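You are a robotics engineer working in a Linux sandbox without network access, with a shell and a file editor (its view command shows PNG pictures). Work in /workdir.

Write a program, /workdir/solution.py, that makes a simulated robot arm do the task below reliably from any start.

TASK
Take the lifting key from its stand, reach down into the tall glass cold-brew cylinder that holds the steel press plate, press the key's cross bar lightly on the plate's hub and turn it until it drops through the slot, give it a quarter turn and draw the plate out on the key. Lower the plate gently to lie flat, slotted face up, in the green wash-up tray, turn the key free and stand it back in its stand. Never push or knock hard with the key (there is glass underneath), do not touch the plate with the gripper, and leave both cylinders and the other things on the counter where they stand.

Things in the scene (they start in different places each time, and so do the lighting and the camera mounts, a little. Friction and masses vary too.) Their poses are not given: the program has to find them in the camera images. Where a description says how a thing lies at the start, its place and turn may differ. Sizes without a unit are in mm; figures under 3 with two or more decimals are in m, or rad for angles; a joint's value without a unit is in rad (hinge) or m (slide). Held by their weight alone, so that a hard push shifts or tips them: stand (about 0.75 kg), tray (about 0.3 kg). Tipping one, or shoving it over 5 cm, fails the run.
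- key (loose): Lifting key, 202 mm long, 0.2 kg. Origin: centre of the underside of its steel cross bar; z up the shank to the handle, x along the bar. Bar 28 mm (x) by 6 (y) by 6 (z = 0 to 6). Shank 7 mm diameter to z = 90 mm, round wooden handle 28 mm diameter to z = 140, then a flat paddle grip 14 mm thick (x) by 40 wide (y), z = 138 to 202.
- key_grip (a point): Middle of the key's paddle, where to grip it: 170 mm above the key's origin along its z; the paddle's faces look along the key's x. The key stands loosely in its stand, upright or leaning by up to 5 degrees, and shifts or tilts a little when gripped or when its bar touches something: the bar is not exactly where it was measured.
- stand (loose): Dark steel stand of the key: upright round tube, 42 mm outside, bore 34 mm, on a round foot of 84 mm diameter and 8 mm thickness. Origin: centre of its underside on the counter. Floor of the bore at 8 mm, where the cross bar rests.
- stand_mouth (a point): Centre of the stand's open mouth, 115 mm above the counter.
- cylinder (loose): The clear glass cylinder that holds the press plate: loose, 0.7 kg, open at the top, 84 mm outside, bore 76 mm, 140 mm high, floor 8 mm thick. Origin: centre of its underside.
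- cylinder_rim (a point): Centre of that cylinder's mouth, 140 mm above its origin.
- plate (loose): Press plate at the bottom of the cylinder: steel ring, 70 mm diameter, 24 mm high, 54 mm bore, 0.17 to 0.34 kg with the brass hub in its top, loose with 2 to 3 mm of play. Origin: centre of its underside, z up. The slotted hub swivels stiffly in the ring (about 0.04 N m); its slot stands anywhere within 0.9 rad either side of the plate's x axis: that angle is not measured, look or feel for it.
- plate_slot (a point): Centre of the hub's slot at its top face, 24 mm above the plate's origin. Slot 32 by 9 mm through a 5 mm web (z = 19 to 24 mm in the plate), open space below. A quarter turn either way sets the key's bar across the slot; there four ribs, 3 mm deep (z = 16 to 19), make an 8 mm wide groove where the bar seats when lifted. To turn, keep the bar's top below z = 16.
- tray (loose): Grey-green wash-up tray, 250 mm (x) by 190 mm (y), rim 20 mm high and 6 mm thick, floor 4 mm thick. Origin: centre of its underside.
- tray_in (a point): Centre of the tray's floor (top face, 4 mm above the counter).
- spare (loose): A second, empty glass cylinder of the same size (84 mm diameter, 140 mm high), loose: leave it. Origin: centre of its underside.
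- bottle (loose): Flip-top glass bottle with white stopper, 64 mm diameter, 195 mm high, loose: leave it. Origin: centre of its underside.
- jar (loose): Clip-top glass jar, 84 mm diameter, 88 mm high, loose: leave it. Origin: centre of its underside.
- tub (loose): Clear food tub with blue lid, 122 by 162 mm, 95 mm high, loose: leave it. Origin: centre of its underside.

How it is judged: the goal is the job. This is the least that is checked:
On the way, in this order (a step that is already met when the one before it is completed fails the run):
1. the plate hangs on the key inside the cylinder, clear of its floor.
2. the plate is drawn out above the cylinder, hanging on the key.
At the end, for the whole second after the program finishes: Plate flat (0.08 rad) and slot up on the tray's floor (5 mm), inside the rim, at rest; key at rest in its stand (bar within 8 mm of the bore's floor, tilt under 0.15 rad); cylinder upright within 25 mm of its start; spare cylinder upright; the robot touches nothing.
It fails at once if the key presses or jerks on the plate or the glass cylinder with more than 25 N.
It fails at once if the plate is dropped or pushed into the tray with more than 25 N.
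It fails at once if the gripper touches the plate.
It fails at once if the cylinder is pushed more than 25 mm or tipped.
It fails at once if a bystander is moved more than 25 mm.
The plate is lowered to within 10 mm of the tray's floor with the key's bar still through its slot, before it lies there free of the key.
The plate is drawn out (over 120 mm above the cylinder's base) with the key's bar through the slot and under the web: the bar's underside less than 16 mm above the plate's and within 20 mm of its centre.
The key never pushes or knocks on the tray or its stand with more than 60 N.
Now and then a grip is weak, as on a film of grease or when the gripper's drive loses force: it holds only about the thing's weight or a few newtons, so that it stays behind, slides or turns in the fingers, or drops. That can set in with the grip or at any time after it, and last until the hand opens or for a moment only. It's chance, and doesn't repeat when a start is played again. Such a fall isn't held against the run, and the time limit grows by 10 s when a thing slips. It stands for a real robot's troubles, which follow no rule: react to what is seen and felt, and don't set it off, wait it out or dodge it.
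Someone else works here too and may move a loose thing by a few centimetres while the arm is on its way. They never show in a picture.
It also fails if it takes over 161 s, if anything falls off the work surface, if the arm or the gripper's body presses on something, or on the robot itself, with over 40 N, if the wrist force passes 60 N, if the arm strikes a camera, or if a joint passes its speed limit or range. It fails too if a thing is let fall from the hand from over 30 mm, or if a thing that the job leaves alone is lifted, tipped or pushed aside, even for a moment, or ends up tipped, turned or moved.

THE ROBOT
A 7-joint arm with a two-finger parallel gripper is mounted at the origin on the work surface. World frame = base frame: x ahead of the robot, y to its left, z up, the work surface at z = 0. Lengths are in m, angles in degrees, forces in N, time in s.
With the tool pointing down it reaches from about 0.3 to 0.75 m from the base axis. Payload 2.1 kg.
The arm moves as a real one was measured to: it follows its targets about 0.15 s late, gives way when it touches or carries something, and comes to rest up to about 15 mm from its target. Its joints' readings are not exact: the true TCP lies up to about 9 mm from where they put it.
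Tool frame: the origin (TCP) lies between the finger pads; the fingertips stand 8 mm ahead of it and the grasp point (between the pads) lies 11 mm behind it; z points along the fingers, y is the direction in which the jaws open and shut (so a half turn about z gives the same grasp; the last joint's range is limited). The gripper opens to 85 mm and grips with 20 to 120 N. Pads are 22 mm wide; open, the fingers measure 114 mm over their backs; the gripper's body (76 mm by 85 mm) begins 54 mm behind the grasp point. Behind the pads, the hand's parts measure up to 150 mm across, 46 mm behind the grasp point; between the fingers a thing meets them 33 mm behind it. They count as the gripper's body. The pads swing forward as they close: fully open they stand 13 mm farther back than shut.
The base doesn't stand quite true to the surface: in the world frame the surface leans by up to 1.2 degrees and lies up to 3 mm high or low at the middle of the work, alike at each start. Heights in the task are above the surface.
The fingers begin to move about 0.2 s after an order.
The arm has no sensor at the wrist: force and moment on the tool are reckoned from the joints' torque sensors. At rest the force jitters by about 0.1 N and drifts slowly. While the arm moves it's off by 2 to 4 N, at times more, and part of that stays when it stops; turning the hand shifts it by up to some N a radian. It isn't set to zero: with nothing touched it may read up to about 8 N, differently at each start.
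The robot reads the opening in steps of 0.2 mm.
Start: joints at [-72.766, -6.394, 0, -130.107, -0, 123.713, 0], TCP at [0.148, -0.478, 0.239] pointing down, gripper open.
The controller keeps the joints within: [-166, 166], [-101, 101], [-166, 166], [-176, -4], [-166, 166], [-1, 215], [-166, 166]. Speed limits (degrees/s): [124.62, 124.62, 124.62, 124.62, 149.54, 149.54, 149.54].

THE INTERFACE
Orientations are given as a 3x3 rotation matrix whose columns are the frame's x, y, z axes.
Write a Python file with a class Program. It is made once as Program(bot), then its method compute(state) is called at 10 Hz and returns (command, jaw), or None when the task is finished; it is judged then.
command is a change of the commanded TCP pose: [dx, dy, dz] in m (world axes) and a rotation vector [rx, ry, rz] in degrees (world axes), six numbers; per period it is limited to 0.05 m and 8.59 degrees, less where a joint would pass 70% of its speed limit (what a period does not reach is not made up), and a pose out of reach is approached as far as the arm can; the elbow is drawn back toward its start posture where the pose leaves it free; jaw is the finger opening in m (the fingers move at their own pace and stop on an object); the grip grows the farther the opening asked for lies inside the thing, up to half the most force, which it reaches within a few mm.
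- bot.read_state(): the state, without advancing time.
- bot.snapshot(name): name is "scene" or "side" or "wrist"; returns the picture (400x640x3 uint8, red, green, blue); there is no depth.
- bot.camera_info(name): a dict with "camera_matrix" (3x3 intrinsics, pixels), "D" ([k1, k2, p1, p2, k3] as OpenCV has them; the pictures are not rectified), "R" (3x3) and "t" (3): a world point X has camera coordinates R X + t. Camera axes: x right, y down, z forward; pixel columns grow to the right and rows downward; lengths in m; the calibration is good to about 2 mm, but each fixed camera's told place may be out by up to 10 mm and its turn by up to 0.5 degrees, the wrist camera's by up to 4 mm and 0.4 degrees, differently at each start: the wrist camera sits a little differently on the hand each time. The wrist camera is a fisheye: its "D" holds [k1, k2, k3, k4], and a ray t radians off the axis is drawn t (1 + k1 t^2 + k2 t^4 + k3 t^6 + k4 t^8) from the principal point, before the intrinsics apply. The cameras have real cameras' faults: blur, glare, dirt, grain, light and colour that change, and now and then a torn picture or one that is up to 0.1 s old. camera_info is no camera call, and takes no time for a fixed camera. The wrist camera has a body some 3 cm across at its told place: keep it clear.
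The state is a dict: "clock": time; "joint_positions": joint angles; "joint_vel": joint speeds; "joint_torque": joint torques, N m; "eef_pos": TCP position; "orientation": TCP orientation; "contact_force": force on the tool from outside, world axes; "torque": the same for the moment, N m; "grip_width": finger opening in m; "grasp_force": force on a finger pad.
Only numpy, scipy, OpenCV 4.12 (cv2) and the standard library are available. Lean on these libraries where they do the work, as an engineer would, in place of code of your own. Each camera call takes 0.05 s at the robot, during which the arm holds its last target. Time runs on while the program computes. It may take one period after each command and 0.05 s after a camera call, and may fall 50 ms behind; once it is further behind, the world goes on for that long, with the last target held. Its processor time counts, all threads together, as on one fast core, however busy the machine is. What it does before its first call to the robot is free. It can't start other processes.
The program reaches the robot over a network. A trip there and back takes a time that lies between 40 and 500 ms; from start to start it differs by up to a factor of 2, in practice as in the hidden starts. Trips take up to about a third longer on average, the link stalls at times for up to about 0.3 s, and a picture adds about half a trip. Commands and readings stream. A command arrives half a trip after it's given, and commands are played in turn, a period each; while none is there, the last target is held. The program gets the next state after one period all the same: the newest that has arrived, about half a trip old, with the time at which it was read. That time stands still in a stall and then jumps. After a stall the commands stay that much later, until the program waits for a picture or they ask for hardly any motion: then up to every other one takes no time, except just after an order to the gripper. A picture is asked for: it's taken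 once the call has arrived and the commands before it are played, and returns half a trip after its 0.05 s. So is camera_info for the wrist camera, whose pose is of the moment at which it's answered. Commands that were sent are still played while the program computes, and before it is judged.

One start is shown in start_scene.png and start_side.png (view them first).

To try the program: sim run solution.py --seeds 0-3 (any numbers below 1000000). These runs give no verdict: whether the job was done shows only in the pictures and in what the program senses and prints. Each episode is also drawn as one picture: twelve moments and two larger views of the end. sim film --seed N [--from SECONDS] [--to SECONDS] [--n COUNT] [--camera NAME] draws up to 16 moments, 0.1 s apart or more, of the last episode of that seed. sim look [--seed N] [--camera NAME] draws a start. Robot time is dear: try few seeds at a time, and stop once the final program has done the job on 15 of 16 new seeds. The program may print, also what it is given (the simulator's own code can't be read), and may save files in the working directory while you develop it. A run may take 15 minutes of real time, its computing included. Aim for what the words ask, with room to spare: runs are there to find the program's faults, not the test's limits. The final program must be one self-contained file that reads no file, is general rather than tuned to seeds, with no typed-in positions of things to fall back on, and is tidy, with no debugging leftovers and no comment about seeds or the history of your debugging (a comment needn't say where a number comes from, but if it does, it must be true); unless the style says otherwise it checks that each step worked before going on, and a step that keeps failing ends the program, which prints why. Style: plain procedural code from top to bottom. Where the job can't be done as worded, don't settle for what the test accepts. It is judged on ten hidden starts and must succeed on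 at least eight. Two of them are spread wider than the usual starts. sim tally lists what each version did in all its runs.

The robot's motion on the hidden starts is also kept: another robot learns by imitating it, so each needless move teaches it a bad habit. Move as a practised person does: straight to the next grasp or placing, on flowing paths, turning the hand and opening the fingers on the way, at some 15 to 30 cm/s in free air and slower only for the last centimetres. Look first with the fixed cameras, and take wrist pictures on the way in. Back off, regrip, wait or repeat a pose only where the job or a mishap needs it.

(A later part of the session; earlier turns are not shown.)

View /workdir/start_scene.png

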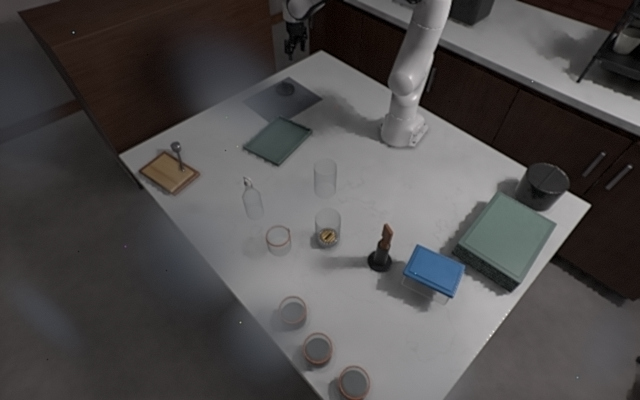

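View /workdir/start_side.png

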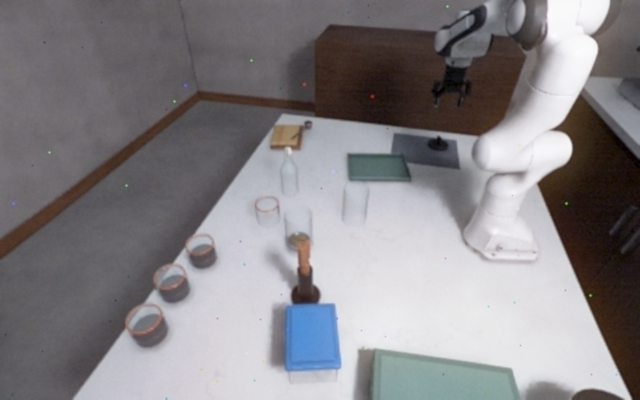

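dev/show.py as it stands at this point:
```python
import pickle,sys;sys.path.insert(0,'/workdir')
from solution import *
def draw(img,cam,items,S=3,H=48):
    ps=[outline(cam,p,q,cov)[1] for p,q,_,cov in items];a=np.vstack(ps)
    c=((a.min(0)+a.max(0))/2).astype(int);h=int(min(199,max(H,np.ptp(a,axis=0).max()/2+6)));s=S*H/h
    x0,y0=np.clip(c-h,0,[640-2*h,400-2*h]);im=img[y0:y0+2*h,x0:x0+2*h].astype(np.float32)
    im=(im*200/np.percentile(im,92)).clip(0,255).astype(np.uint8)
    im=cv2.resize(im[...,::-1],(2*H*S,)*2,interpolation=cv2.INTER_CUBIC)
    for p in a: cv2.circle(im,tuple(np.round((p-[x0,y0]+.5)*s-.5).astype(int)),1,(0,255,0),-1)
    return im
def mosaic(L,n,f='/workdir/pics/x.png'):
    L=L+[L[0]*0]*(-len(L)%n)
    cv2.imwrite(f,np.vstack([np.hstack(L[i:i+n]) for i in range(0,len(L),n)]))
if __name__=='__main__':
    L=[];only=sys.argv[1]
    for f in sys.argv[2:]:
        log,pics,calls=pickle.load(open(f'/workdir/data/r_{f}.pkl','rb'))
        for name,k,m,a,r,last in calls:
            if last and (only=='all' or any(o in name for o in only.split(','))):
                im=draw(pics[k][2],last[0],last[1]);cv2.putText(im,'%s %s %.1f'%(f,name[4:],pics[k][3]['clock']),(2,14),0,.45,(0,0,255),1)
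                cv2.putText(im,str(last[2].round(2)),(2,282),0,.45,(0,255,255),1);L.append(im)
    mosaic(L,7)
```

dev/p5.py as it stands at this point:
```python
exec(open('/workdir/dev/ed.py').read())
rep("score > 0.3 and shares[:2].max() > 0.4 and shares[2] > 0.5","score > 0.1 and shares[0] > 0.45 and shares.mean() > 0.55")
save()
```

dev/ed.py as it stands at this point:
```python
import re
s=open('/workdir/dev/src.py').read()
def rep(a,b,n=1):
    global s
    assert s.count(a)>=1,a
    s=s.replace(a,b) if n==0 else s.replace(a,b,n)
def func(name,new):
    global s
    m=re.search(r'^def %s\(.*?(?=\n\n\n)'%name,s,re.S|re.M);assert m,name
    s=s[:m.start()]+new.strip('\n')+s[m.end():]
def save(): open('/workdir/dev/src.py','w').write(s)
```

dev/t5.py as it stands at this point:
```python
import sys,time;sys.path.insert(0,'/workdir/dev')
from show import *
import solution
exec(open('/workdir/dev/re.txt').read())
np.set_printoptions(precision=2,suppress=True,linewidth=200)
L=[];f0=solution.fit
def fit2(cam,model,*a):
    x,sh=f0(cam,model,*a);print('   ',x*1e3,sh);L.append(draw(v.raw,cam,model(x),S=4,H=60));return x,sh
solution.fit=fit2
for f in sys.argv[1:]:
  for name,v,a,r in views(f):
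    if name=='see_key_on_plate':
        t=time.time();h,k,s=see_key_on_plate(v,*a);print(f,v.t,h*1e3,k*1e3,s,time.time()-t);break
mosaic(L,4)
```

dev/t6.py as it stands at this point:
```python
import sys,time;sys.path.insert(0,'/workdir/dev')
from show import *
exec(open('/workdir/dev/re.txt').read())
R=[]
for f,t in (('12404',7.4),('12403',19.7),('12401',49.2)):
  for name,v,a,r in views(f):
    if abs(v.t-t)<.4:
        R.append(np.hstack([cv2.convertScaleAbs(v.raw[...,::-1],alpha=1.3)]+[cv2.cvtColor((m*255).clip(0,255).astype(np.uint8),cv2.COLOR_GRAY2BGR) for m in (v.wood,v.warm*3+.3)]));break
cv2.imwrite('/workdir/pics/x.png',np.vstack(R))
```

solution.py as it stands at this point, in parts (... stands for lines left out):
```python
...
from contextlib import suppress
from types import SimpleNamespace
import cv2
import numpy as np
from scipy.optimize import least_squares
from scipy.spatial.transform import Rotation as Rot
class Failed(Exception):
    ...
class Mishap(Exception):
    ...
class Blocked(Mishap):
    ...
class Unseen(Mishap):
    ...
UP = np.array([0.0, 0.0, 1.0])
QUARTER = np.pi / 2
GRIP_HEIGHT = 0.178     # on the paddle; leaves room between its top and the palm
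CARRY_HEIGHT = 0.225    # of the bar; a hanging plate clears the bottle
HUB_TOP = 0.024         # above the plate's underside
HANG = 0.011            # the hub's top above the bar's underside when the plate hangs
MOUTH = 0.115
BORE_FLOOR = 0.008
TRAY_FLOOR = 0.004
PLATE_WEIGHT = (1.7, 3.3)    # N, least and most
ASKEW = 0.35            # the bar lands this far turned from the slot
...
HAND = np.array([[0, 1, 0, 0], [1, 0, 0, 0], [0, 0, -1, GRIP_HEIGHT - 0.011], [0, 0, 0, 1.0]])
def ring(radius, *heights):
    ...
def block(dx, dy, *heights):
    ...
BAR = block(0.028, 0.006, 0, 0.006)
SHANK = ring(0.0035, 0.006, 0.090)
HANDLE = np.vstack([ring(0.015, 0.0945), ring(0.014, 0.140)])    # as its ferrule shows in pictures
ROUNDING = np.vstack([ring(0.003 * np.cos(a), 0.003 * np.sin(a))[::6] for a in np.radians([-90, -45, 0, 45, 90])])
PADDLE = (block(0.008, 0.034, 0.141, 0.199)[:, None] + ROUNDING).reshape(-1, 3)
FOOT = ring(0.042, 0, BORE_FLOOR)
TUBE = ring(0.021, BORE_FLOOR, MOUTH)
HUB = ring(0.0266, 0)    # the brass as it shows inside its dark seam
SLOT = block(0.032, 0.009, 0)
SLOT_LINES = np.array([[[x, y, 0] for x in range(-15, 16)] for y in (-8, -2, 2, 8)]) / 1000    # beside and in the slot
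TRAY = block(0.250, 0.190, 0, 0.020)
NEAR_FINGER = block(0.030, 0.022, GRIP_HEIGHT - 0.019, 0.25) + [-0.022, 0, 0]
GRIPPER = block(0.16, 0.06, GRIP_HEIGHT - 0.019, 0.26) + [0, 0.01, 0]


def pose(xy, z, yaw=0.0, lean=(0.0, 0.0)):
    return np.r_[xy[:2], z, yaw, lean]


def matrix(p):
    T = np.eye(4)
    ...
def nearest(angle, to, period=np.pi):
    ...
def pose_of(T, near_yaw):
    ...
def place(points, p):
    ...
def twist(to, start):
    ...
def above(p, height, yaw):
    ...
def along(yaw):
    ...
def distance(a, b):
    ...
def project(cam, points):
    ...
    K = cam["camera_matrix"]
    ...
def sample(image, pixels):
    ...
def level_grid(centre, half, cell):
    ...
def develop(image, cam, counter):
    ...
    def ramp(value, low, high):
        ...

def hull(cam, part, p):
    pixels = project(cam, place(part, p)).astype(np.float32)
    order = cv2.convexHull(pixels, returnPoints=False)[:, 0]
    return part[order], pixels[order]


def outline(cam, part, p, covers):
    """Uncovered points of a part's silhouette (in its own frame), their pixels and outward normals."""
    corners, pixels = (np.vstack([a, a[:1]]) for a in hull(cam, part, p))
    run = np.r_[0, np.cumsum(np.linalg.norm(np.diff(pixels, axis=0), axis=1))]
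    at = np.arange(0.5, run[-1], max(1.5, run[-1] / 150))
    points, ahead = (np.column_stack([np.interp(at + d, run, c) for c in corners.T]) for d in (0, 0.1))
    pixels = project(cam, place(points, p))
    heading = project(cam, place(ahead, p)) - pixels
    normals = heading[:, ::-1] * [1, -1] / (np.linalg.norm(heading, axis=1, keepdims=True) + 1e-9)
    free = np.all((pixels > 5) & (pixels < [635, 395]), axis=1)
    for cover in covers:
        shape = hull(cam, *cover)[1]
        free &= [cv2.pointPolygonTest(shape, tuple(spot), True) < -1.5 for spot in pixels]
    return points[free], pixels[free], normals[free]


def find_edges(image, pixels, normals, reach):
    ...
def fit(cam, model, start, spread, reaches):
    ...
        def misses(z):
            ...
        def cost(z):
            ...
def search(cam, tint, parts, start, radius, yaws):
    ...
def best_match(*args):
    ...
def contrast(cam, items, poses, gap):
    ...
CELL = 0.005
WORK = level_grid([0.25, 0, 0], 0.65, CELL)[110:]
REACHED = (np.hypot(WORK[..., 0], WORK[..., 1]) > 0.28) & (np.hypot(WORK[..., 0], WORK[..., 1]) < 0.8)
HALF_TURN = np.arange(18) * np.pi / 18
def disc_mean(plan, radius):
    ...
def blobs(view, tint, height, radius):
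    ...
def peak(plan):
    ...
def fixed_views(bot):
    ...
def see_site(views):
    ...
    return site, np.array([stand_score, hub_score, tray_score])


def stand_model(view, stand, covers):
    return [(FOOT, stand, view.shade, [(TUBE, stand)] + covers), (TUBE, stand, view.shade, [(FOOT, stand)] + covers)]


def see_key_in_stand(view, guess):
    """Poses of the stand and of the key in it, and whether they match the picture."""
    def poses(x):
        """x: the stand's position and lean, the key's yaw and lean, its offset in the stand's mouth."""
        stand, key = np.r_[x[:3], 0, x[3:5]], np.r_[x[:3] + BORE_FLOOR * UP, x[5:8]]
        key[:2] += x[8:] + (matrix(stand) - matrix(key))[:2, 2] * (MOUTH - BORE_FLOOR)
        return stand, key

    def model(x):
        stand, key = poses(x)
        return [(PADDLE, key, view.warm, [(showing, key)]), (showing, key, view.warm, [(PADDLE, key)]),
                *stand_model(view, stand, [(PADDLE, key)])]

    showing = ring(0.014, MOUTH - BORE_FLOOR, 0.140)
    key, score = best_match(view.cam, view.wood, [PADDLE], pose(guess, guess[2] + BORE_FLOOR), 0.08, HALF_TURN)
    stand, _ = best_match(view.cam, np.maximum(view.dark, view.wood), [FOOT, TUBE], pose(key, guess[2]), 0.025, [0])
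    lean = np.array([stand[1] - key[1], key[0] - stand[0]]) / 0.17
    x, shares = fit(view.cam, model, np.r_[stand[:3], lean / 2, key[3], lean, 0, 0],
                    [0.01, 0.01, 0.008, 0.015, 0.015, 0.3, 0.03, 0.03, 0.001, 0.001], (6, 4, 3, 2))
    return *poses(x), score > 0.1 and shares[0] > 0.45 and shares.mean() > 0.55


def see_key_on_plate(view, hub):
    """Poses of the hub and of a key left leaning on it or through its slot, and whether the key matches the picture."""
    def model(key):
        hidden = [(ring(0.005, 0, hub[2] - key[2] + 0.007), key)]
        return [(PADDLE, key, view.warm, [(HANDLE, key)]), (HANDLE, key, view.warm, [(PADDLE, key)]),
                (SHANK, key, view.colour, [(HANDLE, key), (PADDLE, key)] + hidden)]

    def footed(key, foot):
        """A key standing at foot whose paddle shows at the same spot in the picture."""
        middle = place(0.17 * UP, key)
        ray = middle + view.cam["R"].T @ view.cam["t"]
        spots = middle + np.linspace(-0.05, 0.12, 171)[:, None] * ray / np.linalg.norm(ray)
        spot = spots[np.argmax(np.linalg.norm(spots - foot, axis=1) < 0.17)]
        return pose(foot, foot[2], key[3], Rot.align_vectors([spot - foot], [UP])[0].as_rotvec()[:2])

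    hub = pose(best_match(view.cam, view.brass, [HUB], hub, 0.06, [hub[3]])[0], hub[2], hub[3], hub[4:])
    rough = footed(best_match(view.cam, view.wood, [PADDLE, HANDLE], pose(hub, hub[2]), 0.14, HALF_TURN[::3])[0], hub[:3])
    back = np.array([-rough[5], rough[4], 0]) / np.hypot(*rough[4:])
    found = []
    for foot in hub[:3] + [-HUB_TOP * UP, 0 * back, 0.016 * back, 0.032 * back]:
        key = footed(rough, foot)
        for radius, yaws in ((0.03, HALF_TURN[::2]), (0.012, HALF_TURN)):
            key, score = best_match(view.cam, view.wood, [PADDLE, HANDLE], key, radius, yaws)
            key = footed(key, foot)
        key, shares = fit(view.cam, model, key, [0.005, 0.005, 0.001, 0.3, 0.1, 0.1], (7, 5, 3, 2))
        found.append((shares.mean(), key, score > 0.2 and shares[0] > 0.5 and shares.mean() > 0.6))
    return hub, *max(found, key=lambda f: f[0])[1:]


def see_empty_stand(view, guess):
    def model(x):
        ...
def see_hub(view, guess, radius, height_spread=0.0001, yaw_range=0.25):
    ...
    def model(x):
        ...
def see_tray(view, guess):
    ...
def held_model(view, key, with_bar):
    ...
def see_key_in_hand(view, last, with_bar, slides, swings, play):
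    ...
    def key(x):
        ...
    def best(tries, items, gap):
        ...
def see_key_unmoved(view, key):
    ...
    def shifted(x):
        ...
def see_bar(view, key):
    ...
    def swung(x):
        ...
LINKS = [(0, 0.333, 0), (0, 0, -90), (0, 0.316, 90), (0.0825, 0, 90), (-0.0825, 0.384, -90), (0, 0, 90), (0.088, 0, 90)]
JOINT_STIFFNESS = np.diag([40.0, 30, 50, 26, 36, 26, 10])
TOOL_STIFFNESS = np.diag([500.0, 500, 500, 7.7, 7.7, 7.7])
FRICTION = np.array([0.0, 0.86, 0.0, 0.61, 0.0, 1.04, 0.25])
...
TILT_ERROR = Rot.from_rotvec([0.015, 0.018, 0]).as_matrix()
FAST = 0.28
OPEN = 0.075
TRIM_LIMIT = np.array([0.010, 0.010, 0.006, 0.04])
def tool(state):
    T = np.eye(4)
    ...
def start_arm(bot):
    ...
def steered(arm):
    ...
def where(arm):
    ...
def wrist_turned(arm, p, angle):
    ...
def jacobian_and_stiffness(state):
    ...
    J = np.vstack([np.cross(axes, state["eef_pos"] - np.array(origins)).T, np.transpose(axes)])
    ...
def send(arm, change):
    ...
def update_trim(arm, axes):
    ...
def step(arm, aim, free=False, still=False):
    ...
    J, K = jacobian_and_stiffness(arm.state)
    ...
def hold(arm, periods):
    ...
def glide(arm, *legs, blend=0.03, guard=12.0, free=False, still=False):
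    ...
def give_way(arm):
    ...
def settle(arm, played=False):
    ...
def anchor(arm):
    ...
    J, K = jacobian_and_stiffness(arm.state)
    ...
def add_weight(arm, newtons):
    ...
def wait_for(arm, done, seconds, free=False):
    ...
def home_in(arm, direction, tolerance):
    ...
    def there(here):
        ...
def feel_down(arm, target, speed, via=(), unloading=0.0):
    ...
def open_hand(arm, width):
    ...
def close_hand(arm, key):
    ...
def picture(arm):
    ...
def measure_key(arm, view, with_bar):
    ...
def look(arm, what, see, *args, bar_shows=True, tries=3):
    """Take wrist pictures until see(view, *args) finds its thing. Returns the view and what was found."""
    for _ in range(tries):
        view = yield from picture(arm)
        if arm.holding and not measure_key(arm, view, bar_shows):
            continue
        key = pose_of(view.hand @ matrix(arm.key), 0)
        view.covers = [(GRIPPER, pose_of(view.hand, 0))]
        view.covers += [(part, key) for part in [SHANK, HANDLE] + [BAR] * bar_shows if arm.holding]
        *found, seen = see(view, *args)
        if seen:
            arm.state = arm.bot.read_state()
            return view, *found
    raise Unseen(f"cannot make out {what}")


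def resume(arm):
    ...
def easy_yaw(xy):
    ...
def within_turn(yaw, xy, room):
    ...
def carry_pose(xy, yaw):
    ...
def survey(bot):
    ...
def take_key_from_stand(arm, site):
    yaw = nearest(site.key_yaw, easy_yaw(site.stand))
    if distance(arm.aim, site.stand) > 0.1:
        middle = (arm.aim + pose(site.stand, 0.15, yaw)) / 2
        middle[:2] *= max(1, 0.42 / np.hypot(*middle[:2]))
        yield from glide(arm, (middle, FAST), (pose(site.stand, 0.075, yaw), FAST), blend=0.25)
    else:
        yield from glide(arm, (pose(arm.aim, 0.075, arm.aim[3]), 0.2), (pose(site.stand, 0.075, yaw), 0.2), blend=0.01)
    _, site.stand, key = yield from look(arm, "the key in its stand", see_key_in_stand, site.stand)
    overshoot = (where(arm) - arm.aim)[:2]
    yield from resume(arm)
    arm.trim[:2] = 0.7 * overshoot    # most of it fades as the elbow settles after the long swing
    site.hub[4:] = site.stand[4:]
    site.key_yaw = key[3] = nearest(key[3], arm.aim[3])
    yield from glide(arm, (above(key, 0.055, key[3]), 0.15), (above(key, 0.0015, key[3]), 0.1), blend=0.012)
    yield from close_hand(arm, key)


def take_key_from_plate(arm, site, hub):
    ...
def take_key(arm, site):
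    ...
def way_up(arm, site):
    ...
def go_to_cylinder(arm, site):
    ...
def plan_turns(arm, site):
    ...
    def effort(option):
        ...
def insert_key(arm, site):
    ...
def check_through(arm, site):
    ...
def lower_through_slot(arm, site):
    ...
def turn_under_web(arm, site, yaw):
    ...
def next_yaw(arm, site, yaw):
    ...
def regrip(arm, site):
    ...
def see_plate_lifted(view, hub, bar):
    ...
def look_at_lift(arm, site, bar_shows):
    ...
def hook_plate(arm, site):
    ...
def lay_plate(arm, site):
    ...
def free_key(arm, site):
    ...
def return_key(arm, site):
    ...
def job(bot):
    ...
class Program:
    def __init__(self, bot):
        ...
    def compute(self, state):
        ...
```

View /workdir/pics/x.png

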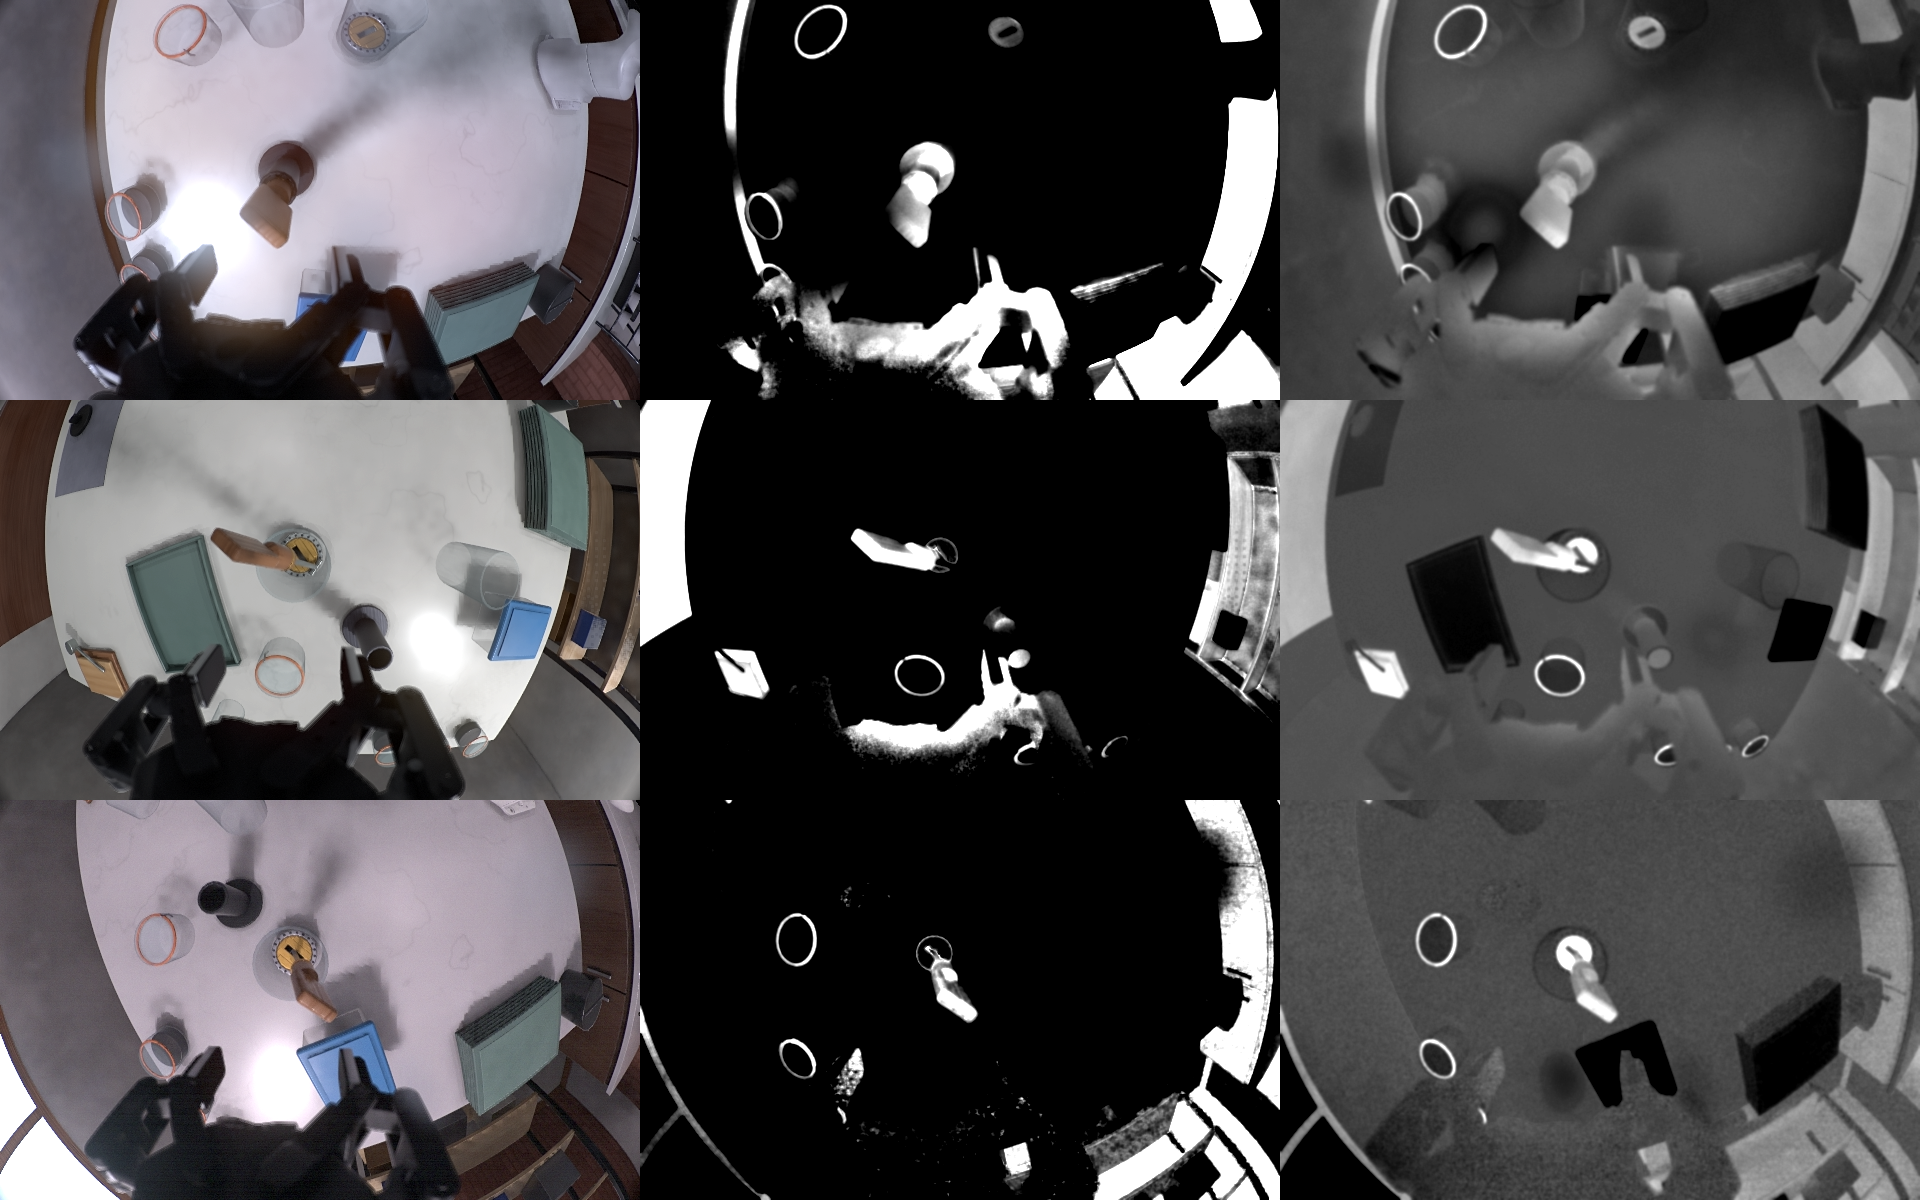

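```bash
cd /workdir && cat > dev/p8.py <<'E'
exec(open('/workdir/dev/ed.py').read())
rep('''    key, score = best_match(view.cam, view.wood, [PADDLE], pose(guess, guess[2] + BORE_FLOOR), 0.08, HALF_TURN)
    stand, _ = best_match(view.cam, np.maximum(view.dark, view.wood), [FOOT, TUBE], pose(key, guess[2]), 0.025, [0])
''','''    solid = np.maximum(view.dark, view.wood)
    stand, _ = best_match(view.cam, solid, [FOOT, TUBE], pose(guess, guess[2]), 0.08, [0])
    key, score = best_match(view.cam, view.wood + solid, [PADDLE], pose(stand, guess[2] + BORE_FLOOR), 0.02, HALF_TURN)
''')
rep("return *poses(x), score > 0.1 and","return *poses(x), score > 0.3 and")
rep("[PADDLE, HANDLE], pose(hub, hub[2]), 0.14, HALF_TURN[::3])","[PADDLE], pose(hub, hub[2]), 0.11, HALF_TURN[::3])")
rep("((0.03, HALF_TURN[::2]), (0.012, HALF_TURN))","((0.04, HALF_TURN[::2]), (0.012, HALF_TURN))")
rep('''        view.covers = [(GRIPPER, pose_of(view.hand, 0))]
''','''        view.covers = [(GRIPPER, pose_of(view.hand, 0))]
        for tint in (view.wood, view.dark):
            cv2.fillConvexPoly(tint, hull(view.cam, *view.covers[0])[1].astype(np.int32), 0)
''')
save()
E
python3 dev/p8.py; grep -v '^ *note(' dev/src.py > solution.py
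cat >> dev/re.txt <<'E'
def masked(v):
    for tint in (v.wood,v.dark): cv2.fillConvexPoly(tint, hull(v.cam, GRIPPER, pose_of(v.hand,0))[1].astype(np.int32), 0)
    return v
E
sed -i 's/see_key_on_plate(v,\*a)/see_key_on_plate(masked(v),*a)/' dev/t5.py
cat > dev/t7.py <<'E'
import sys,time;sys.path.insert(0,'/workdir/dev')
from show import *
import solution
exec(open('/workdir/dev/re.txt').read())
np.set_printoptions(precision=1,suppress=True,linewidth=200)
L=[];f0=solution.fit
def fit2(cam,model,*a):
    x,sh=f0(cam,model,*a);im=draw(v.raw,cam,model(x),S=2);cv2.putText(im,str((sh*100).astype(int)),(2,180),0,.45,(0,255,255),1);cv2.putText(im,f,(2,14),0,.45,(0,0,255),1);L.append(im);return x,sh
solution.fit=fit2
for f in sys.argv[1:]:
  for name,v,a,r in views(f):
    if name=='see_key_in_stand':
        s,k,ok=see_key_in_stand(masked(v),*a);print(f,'%.1f'%v.t,ok,r[2],(s-r[0])*1e3,(k-r[1])*1e3)
        if f=='12404':
            im=v.raw[...,::-1].copy();cv2.polylines(im,[hull(v.cam,GRIPPER,pose_of(v.hand,0))[1].astype(np.int32)],True,(0,255,0));cv2.imwrite('/workdir/pics/y.png',im)
mosaic(L,10)
im=cv2.imread('/workdir/pics/x.png');y=cv2.imread('/workdir/pics/y.png');cv2.imwrite('/workdir/pics/x.png',np.vstack([im,np.hstack([y,y*0,y*0])]))
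E
OMP_NUM_THREADS=1 python3 dev/t7.py 12404 12398 12403 12401 405 406 408 415 26695 26696 21258 21261 21256 15662 15659 15661 15664
```

View /workdir/pics/x.png

```text
12404 7.4 False False [  87.9 -113.3   14.     0.   -22.4  -71.6] [  89.7 -115.4   14.  -725.5  -43.7 -108.1]
12404 8.6 False False [  89.4 -110.9    2.9    0.   -17.7  -83.2] [  92.3 -109.9    2.9 -814.8   -6.2 -129.9]
12404 9.7 True False [  89.5 -114.3   -0.1    0.     3.8  -60.9] [  95.3 -117.9   -0.1  544.3  -19.4 -118.7]
12398 7.6 False True [ 0.1  0.2 -0.3  0.  21.6 -2.8] [   7.3    8.3   -0.3 1001.4   87.8  -68.1]
12398 19.6 False True [ -0.4   0.3   4.8   0.  -21.9   0. ] [   1.8   -7.2    4.8 2194.7  -79.4  -20.9]
12398 66.9 False True [ -0.6   0.5   6.5   0.  -29.   -0.2] [   1.5   -7.5    6.5 2419.4  -90.6  -18.3]
12403 7.6 False True [ 0.3  0.8  0.1  0.  32.1 -5.9] [   0.1   19.1    0.1 1824.5  193.6   -8.2]
12403 27.4 False False [-99.1  41.4  -2.1   0.   14.6   9.7] [-99.8  39.7  -2.1 442.9   0.9   8.8]
12403 28.6 False False [-103.4   46.6   -1.9    0.     9.5   28.6] [-107.5   45.8   -1.9  150.8    1.6   68.1]
12403 29.7 False False [-102.2   44.6    0.3    0.     9.1   29.9] [-106.3   42.1    0.3  128.9  -12.6   66.5]
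12401 7.8 True True [ 0.3  0.6  0.6  0.   9.1 -4.5] [  4.4  13.9   0.6   4.8 119.9 -41.6]
12401 44.0 False False [  60.2 -108.7    1.4    0.   -13.8  -33.6] [  62.1 -108.5    1.4 1943.8  -14.   -54.1]
12401 45.3 False False [  59.6 -109.2    2.     0.   -12.   -38.2] [  60.2 -109.     2.  1716.5  -11.8  -47.5]
12401 46.6 False False [  59.5 -109.1    1.4    0.   -11.3  -37.6] [  61.3 -108.5    1.4 1791.6   -6.9  -59.3]
405 9.2 False True [ -0.1   0.2   2.1   0.    8.8 -23.4] [   11.9    10.9     2.1 -1179.1   106.6  -125.1]
405 62.6 False True [ -0.1  -0.    0.1   0.  -51.    7.6] [   0.3   -6.5    0.1 1999.5 -110.8   11.2]
406 9.5 False True [  0.1   0.4   0.7   0.   34.9 -10.8] [  11.6   12.3    0.7 1671.   145.3 -108. ]
406 60.8 False True [ -0.    0.1   2.6   0.  -17.5  -4.7] [  -0.3   -5.8    2.6 2258.7  -61.2  -10.5]
408 9.7 False False [  0.3   0.7   2.1   0.   52.  -33.8] [   9.4    8.     2.1 -891.1  124.3 -122.1]
408 11.4 False True [ -0.2  -0.1   4.7   0.   64.7 -39.8] [   7.5    5.     4.7 -848.8  117.5 -118.6]
408 65.2 False True [ -0.9  -0.8   7.1   0.  -34.9  -4.8] [   1.9   -5.5    7.1 2459.2  -71.   -24.9]
415 7.6 False True [ 0.1  0.2 -0.1  0.  20.5 -3.9] [  6.6   8.3  -0.1 973.3  86.2 -63.8]
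415 56.9 False True [-0.1 -0.   1.3  0.  22.3  7.7] [  -2.9    9.8    1.3 2600.4  105.2   28.9]
26695 6.6 False False [ 0.1  0.3  0.6  0.  14.8 -7.1] [ -1.8  10.7   0.6  15.4 107.8  13.1]
26695 7.9 False False [  0.1   0.2  -0.6   0.   56.5 -18.6] [   6.2    7.4   -0.6 2203.5  122.3  -71.2]
26695 9.0 False True [  0.1   0.3  -0.6   0.   58.6 -19.4] [   6.5    7.6   -0.6 2134.2  126.3  -75.7]
26695 57.0 False True [ -0.1  -0.2   1.    0.  -72.4  23.1] [  -3.7  -14.     1.  2427.8 -200.5   66.3]
26696 7.5 False True [  0.    0.    2.4   0.  -21.2  -0.4] [   3.8  -12.4    2.4 2107.8 -125.5  -39.7]
26696 60.3 False True [  0.    0.1   2.2   0.  -14.    1. ] [  -0.1   -5.3    2.2 2413.9  -57.6   -5.1]
21258 8.6 True True [-0.7  1.5  4.   0.  47.1 -1.9] [ -1.3  11.6   4.   30.3 132.9   5.6]
21258 83.3 False True [ -0.    0.    1.3   0.  -10.4  -3. ] [   1.1   -5.5    1.3 2793.8  -54.1  -12.1]
21261 7.5 False True [  0.1   0.    0.6   0.    9.8 -11.1] [    7.4     6.8     0.6 -1034.3    77.2   -64.4]
21261 67.0 False True [-0.   0.1  1.5  0.  -8.6 -1. ] [  -1.1   -6.8    1.5 2463.5  -65.5    0.6]
21256 7.8 False True [ 0.3  0.6  0.6  0.  20.1 -8.1] [    5.5    14.3     0.6 -2958.8   135.7   -52.7]
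21256 57.2 False True [ -0.2   0.1   2.    0.  -16.8  -0. ] [   3.5   -1.1    2.  -236.4  -21.8  -31. ]
15662 6.9 False True [ -0.1  -0.    1.4   0.    7.5 -15.6] [   6.3    5.4    1.4 -810.    60.   -69.2]
15662 57.1 False True [ -0.4  -0.2   2.7   0.   -1.9 -12.7] [   4.1   -3.1    2.7 -399.2  -26.3  -51.5]
15659 7.6 False True [ 0.5  0.6 -1.5  0.  50.6  1.1] [  11.7   10.4   -1.5 -402.7  131.1  -98.5]
15659 58.6 False True [ -0.3   0.2   2.3   0.  -29.   -4.4] [  -5.7  -13.6    2.3 2412.2 -147.9   37.5]
15661 6.3 True True [-0.  -0.  -0.1  0.  -1.3 -0.1] [-0.  -0.1 -0.1  0.5 -0.7  0.3]
15661 68.3 False True [ -0.2   0.2   3.3   0.  -14.   -6.7] [  -3.9   -4.     3.3 2598.7  -43.9   20.5]
15664 7.3 False True [ 0.1  0.4 -0.3  0.  51.3 -0.1] [   4.9   13.    -0.3 1742.4  160.5  -44.7]
15664 69.2 False True [ -0.1  -0.    1.4   0.    1.5 -17. ] [   6.1   -1.2    1.4 -527.3   -1.7  -73.3]
```

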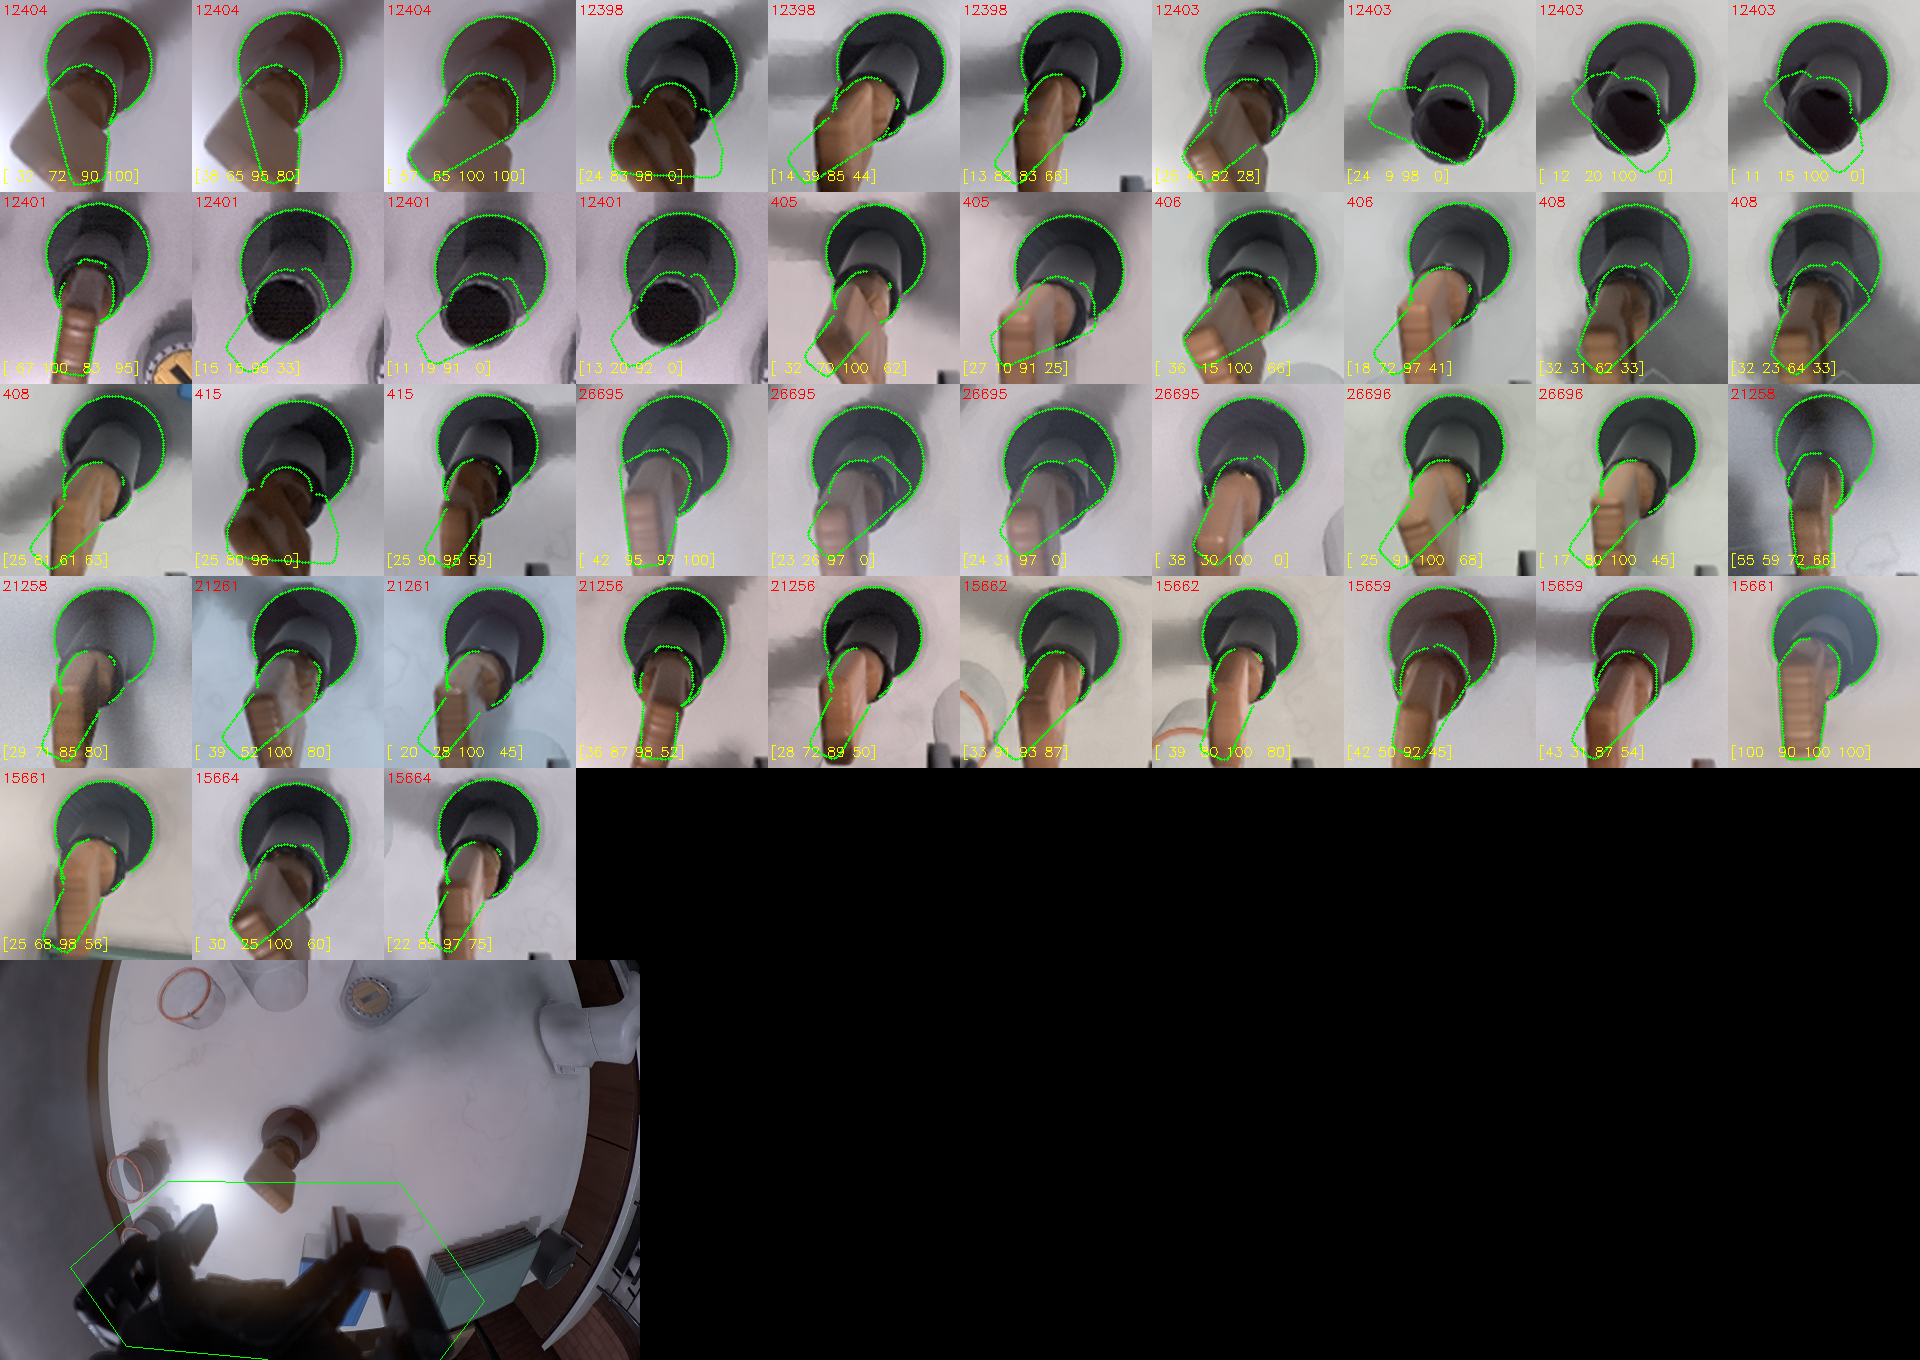

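```bash
cd /workdir && cat > dev/p9.py <<'E'
exec(open('/workdir/dev/ed.py').read())
rep('''        for tint in (view.wood, view.dark):
            cv2.fillConvexPoly(tint, hull(view.cam, *view.covers[0])[1].astype(np.int32), 0)
''','''        blank_hand(view)
''')
rep("GRIPPER = block","OPEN_HAND = [block(0.03, 0.03, 0.168, 0.26) + [x, 0, 0] for x in (-0.05, 0.05)] + [block(0.16, 0.05, 0.205, 0.26)]\nGRIPPER = block")
rep('''def outline(''','''def blank_hand(view):
    """Take the hand out of the tint maps: it is dark like the stand and, under flare, as red as the wood."""
    for part in OPEN_HAND:
        for tint in (view.wood, view.dark):
            cv2.fillConvexPoly(tint, hull(view.hand_cam, part, np.zeros(6))[1].astype(np.int32), 0)


def outline(''')
rep("view.wood + solid, [PADDLE]","view.wood, [PADDLE]")
rep("return *poses(x), score > 0.3 and","return *poses(x), score > 0.1 and")
save()
E
python3 dev/p9.py; grep -v '^ *note(' dev/src.py > solution.py
cat >> dev/re.txt <<'E'
def masked(v):
    blank_hand(v);return v
E
sed -i 's/\[hull(v.cam,GRIPPER,pose_of(v.hand,0))\[1\].astype(np.int32)\]/[hull(v.hand_cam,p,np.zeros(6))[1].astype(np.int32) for p in OPEN_HAND]/' dev/t7.py
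OMP_NUM_THREADS=1 python3 dev/t7.py 12404 12398 12403 12401 405 406 408 415 26695 26696 21258 21261 21256 15662 15659 15661 15664 | cut -c1-120
```

View /workdir/pics/x.png

```text
12404 7.4 False False [  87.5 -114.2   15.     0.   -52.2  -50.4] [  87.3 -124.9   15.  -463.5 -149.7  -65.6]
12404 8.6 True False [  89.4 -111.2    3.2    0.   -48.   -60.4] [  90.6 -118.5    3.2 -510.4 -111.9  -88.6]
12404 9.7 True False [  89.4 -114.5   -0.1    0.   -45.4  -61.7] [  89.2 -122.5   -0.1 -935.5 -119.5  -78.6]
12398 7.6 True True [ 0.   0.   0.   0.   0.2 -0.2] [ 0.1  0.1  0.   0.7  0.3 -0.3]
12398 19.6 True True [-0.   0.   0.2  0.  -1.4  0.4] [-0.   0.   0.2 -1.  -0.6  0. ]
12398 66.9 True True [-0.1  0.1  0.9  0.  -4.   0.1] [-0.1 -0.2  0.9 -1.5 -4.4  0.2]
12403 7.6 True True [ 0.1  0.3  0.5  0.   6.8 -2.8] [ 0.2  0.2  0.5 -0.5  2.6 -1.3]
12403 27.4 False False [-99.4  41.5  -0.4   0.   52.   59. ] [-106.2   41.9   -0.4 -579.3   63.8  122.2]
12403 28.6 False False [-103.7   46.7    0.2    0.    52.3   60.7] [-111.2   48.4    0.2 -496.7   75.3  133.3]
12403 29.7 False False [-102.5   44.7    2.8    0.    52.4   60.8] [-110.3   44.5    2.8 -582.2   57.3  133.1]
12401 7.8 True True [-0.  -0.1 -0.1  0.  -1.5  0.1] [-0.1 -0.6 -0.1 -1.8 -3.7  0.8]
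12401 44.0 False False [  60.2 -108.7    2.4    0.   -56.    -6.1] [  60.  -108.6    2.4 2191.7  -58.3   -7.1]
12401 45.3 False False [  59.5 -109.1    3.3    0.   -54.2   -3.4] [  57.5 -108.     3.3 2048.9  -43.4   16.5]
12401 46.6 False False [  59.4 -109.1    2.7    0.   -54.    -2.1] [  58.5 -108.3    2.7 2232.1  -46.5    5.2]
405 9.2 False True [ -0.1   0.1   1.2   0.    8.2 -17.1] [    4.2     7.      1.2 -1314.5    78.6   -51.3]
405 62.6 True True [-0.   0.1 -0.3  0.   3.5  1.3] [-0.   0.2 -0.3  0.7  1.9  0.4]
406 9.5 True True [ 0.  -0.  -0.   0.  -0.1 -1.4] [ 0.  -0.1 -0.  -0.6 -0.6 -0. ]
406 60.8 True True [ 0.  -0.   0.   0.  -2.1  0.3] [-0.   0.   0.  -0.8 -0.2  0.3]
408 9.7 True False [-0.  -0.   0.3  0.   0.6 -1. ] [ 0.  -0.   0.3 -0.5  0.9 -0.7]
408 11.4 True True [ 0.   0.2  1.6  0.   6.6 -3.7] [ 0.3  0.2  1.6 -0.7  6.1 -4.7]
408 65.2 True True [ -0.7  -0.3   5.    0.  -14.6  -1.2] [  -4.1   -2.5    5.  -233.1  -33.7   29.7]
415 7.6 True True [ 0.   0.   0.   0.   0.4 -0.2] [-0.   0.   0.  -0.5  0.2  0.1]
415 56.9 True True [-0.1 -0.2  1.3  0.   5.2  2.5] [0.  0.3 1.3 0.1 6.5 0.7]
26695 6.6 True False [-0.  -0.  -0.4  0.  -2.5  0.8] [-0.  -0.3 -0.4 -0.1 -2.9  0.5]
26695 7.9 True False [ 0.  -0.  -0.5  0.  -2.3  0.5] [-0.  -0.5 -0.5 -0.3 -4.4  0.5]
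26695 9.0 True True [-0.  -0.  -0.4  0.  -2.9  0.9] [-0.1 -0.5 -0.4 -0.1 -4.   0.7]
26695 57.0 False True [ -0.1  -0.1   1.4   0.  -20.    8.1] [   1.9  -15.2    1.4 2514.2 -151.3    0.2]
26696 7.5 False True [  0.   -0.    1.8   0.  -16.6  -1.9] [   3.   -11.3    1.8 2108.7 -112.4  -36.3]
26696 60.3 True True [-0.  -0.   0.1  0.  -1.4  0.4] [-0.   0.1  0.1 -0.4  0.1  0.1]
21258 8.6 True True [-0.3  0.8  1.1  0.  12.1  1.5] [ 0.1  0.7  1.1 -0.4  8.3 -1.4]
21258 83.3 True True [ 0.  -0.1 -0.6  0.   2.1  0.8] [-0.   0.  -0.6 -1.3  1.7  0.9]
21261 7.5 True True [-0.  -0.1  0.7  0.   1.  -4.1] [ 0.1 -0.2  0.7 -0.5  0.3 -2.4]
21261 67.0 True True [-0.   0.   0.   0.  -0.4  0.5] [ 0.   0.   0.  -0.8  0.  -0. ]
21256 7.8 True True [ 0.   0.1  0.7  0.   5.9 -2. ] [ 0.3  0.8  0.7  1.5  8.  -3.5]
21256 57.2 True True [-0.   0.   0.3  0.  -2.1  0.6] [ 0.1  0.3  0.3 -3.7  0.3 -0.5]
15662 6.9 True True [-0.1 -0.1  1.3  0.   1.8 -7.2] [-0.  -0.1  1.3 -3.1  1.2 -4.4]
15662 57.1 True True [-0.1 -0.   0.4  0.  -0.4 -1.8] [ 0.1 -0.   0.4 -0.7 -0.4 -2.1]
15659 7.6 True True [ 0.  -0.   0.6  0.   2.8 -1.4] [ 0.2  0.3  0.6 -0.5  3.6 -1.9]
15659 58.6 False True [ -0.3   0.2   2.3   0.  -13.3   0.9] [  -3.2  -11.3    2.3 2474.2 -116.2   16.7]
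15661 6.3 True True [-0.  -0.1 -0.3  0.  -3.5  0.7] [-0.1 -0.2 -0.3  1.  -1.9  0.9]
15661 68.3 True True [-0.  -0.   0.   0.  -0.7 -0.1] [-0.   0.1  0.  -0.1  0.2  0. ]
15664 7.3 True True [-0.   0.   0.2  0.   1.1 -0.6] [-0.1  0.2  0.2  0.5  1.7  0.6]
15664 69.2 True True [-0.1 -0.   0.6  0.  -0.1 -2.8] [ 0.4 -0.   0.6 -0.9  0.  -3.8]
```

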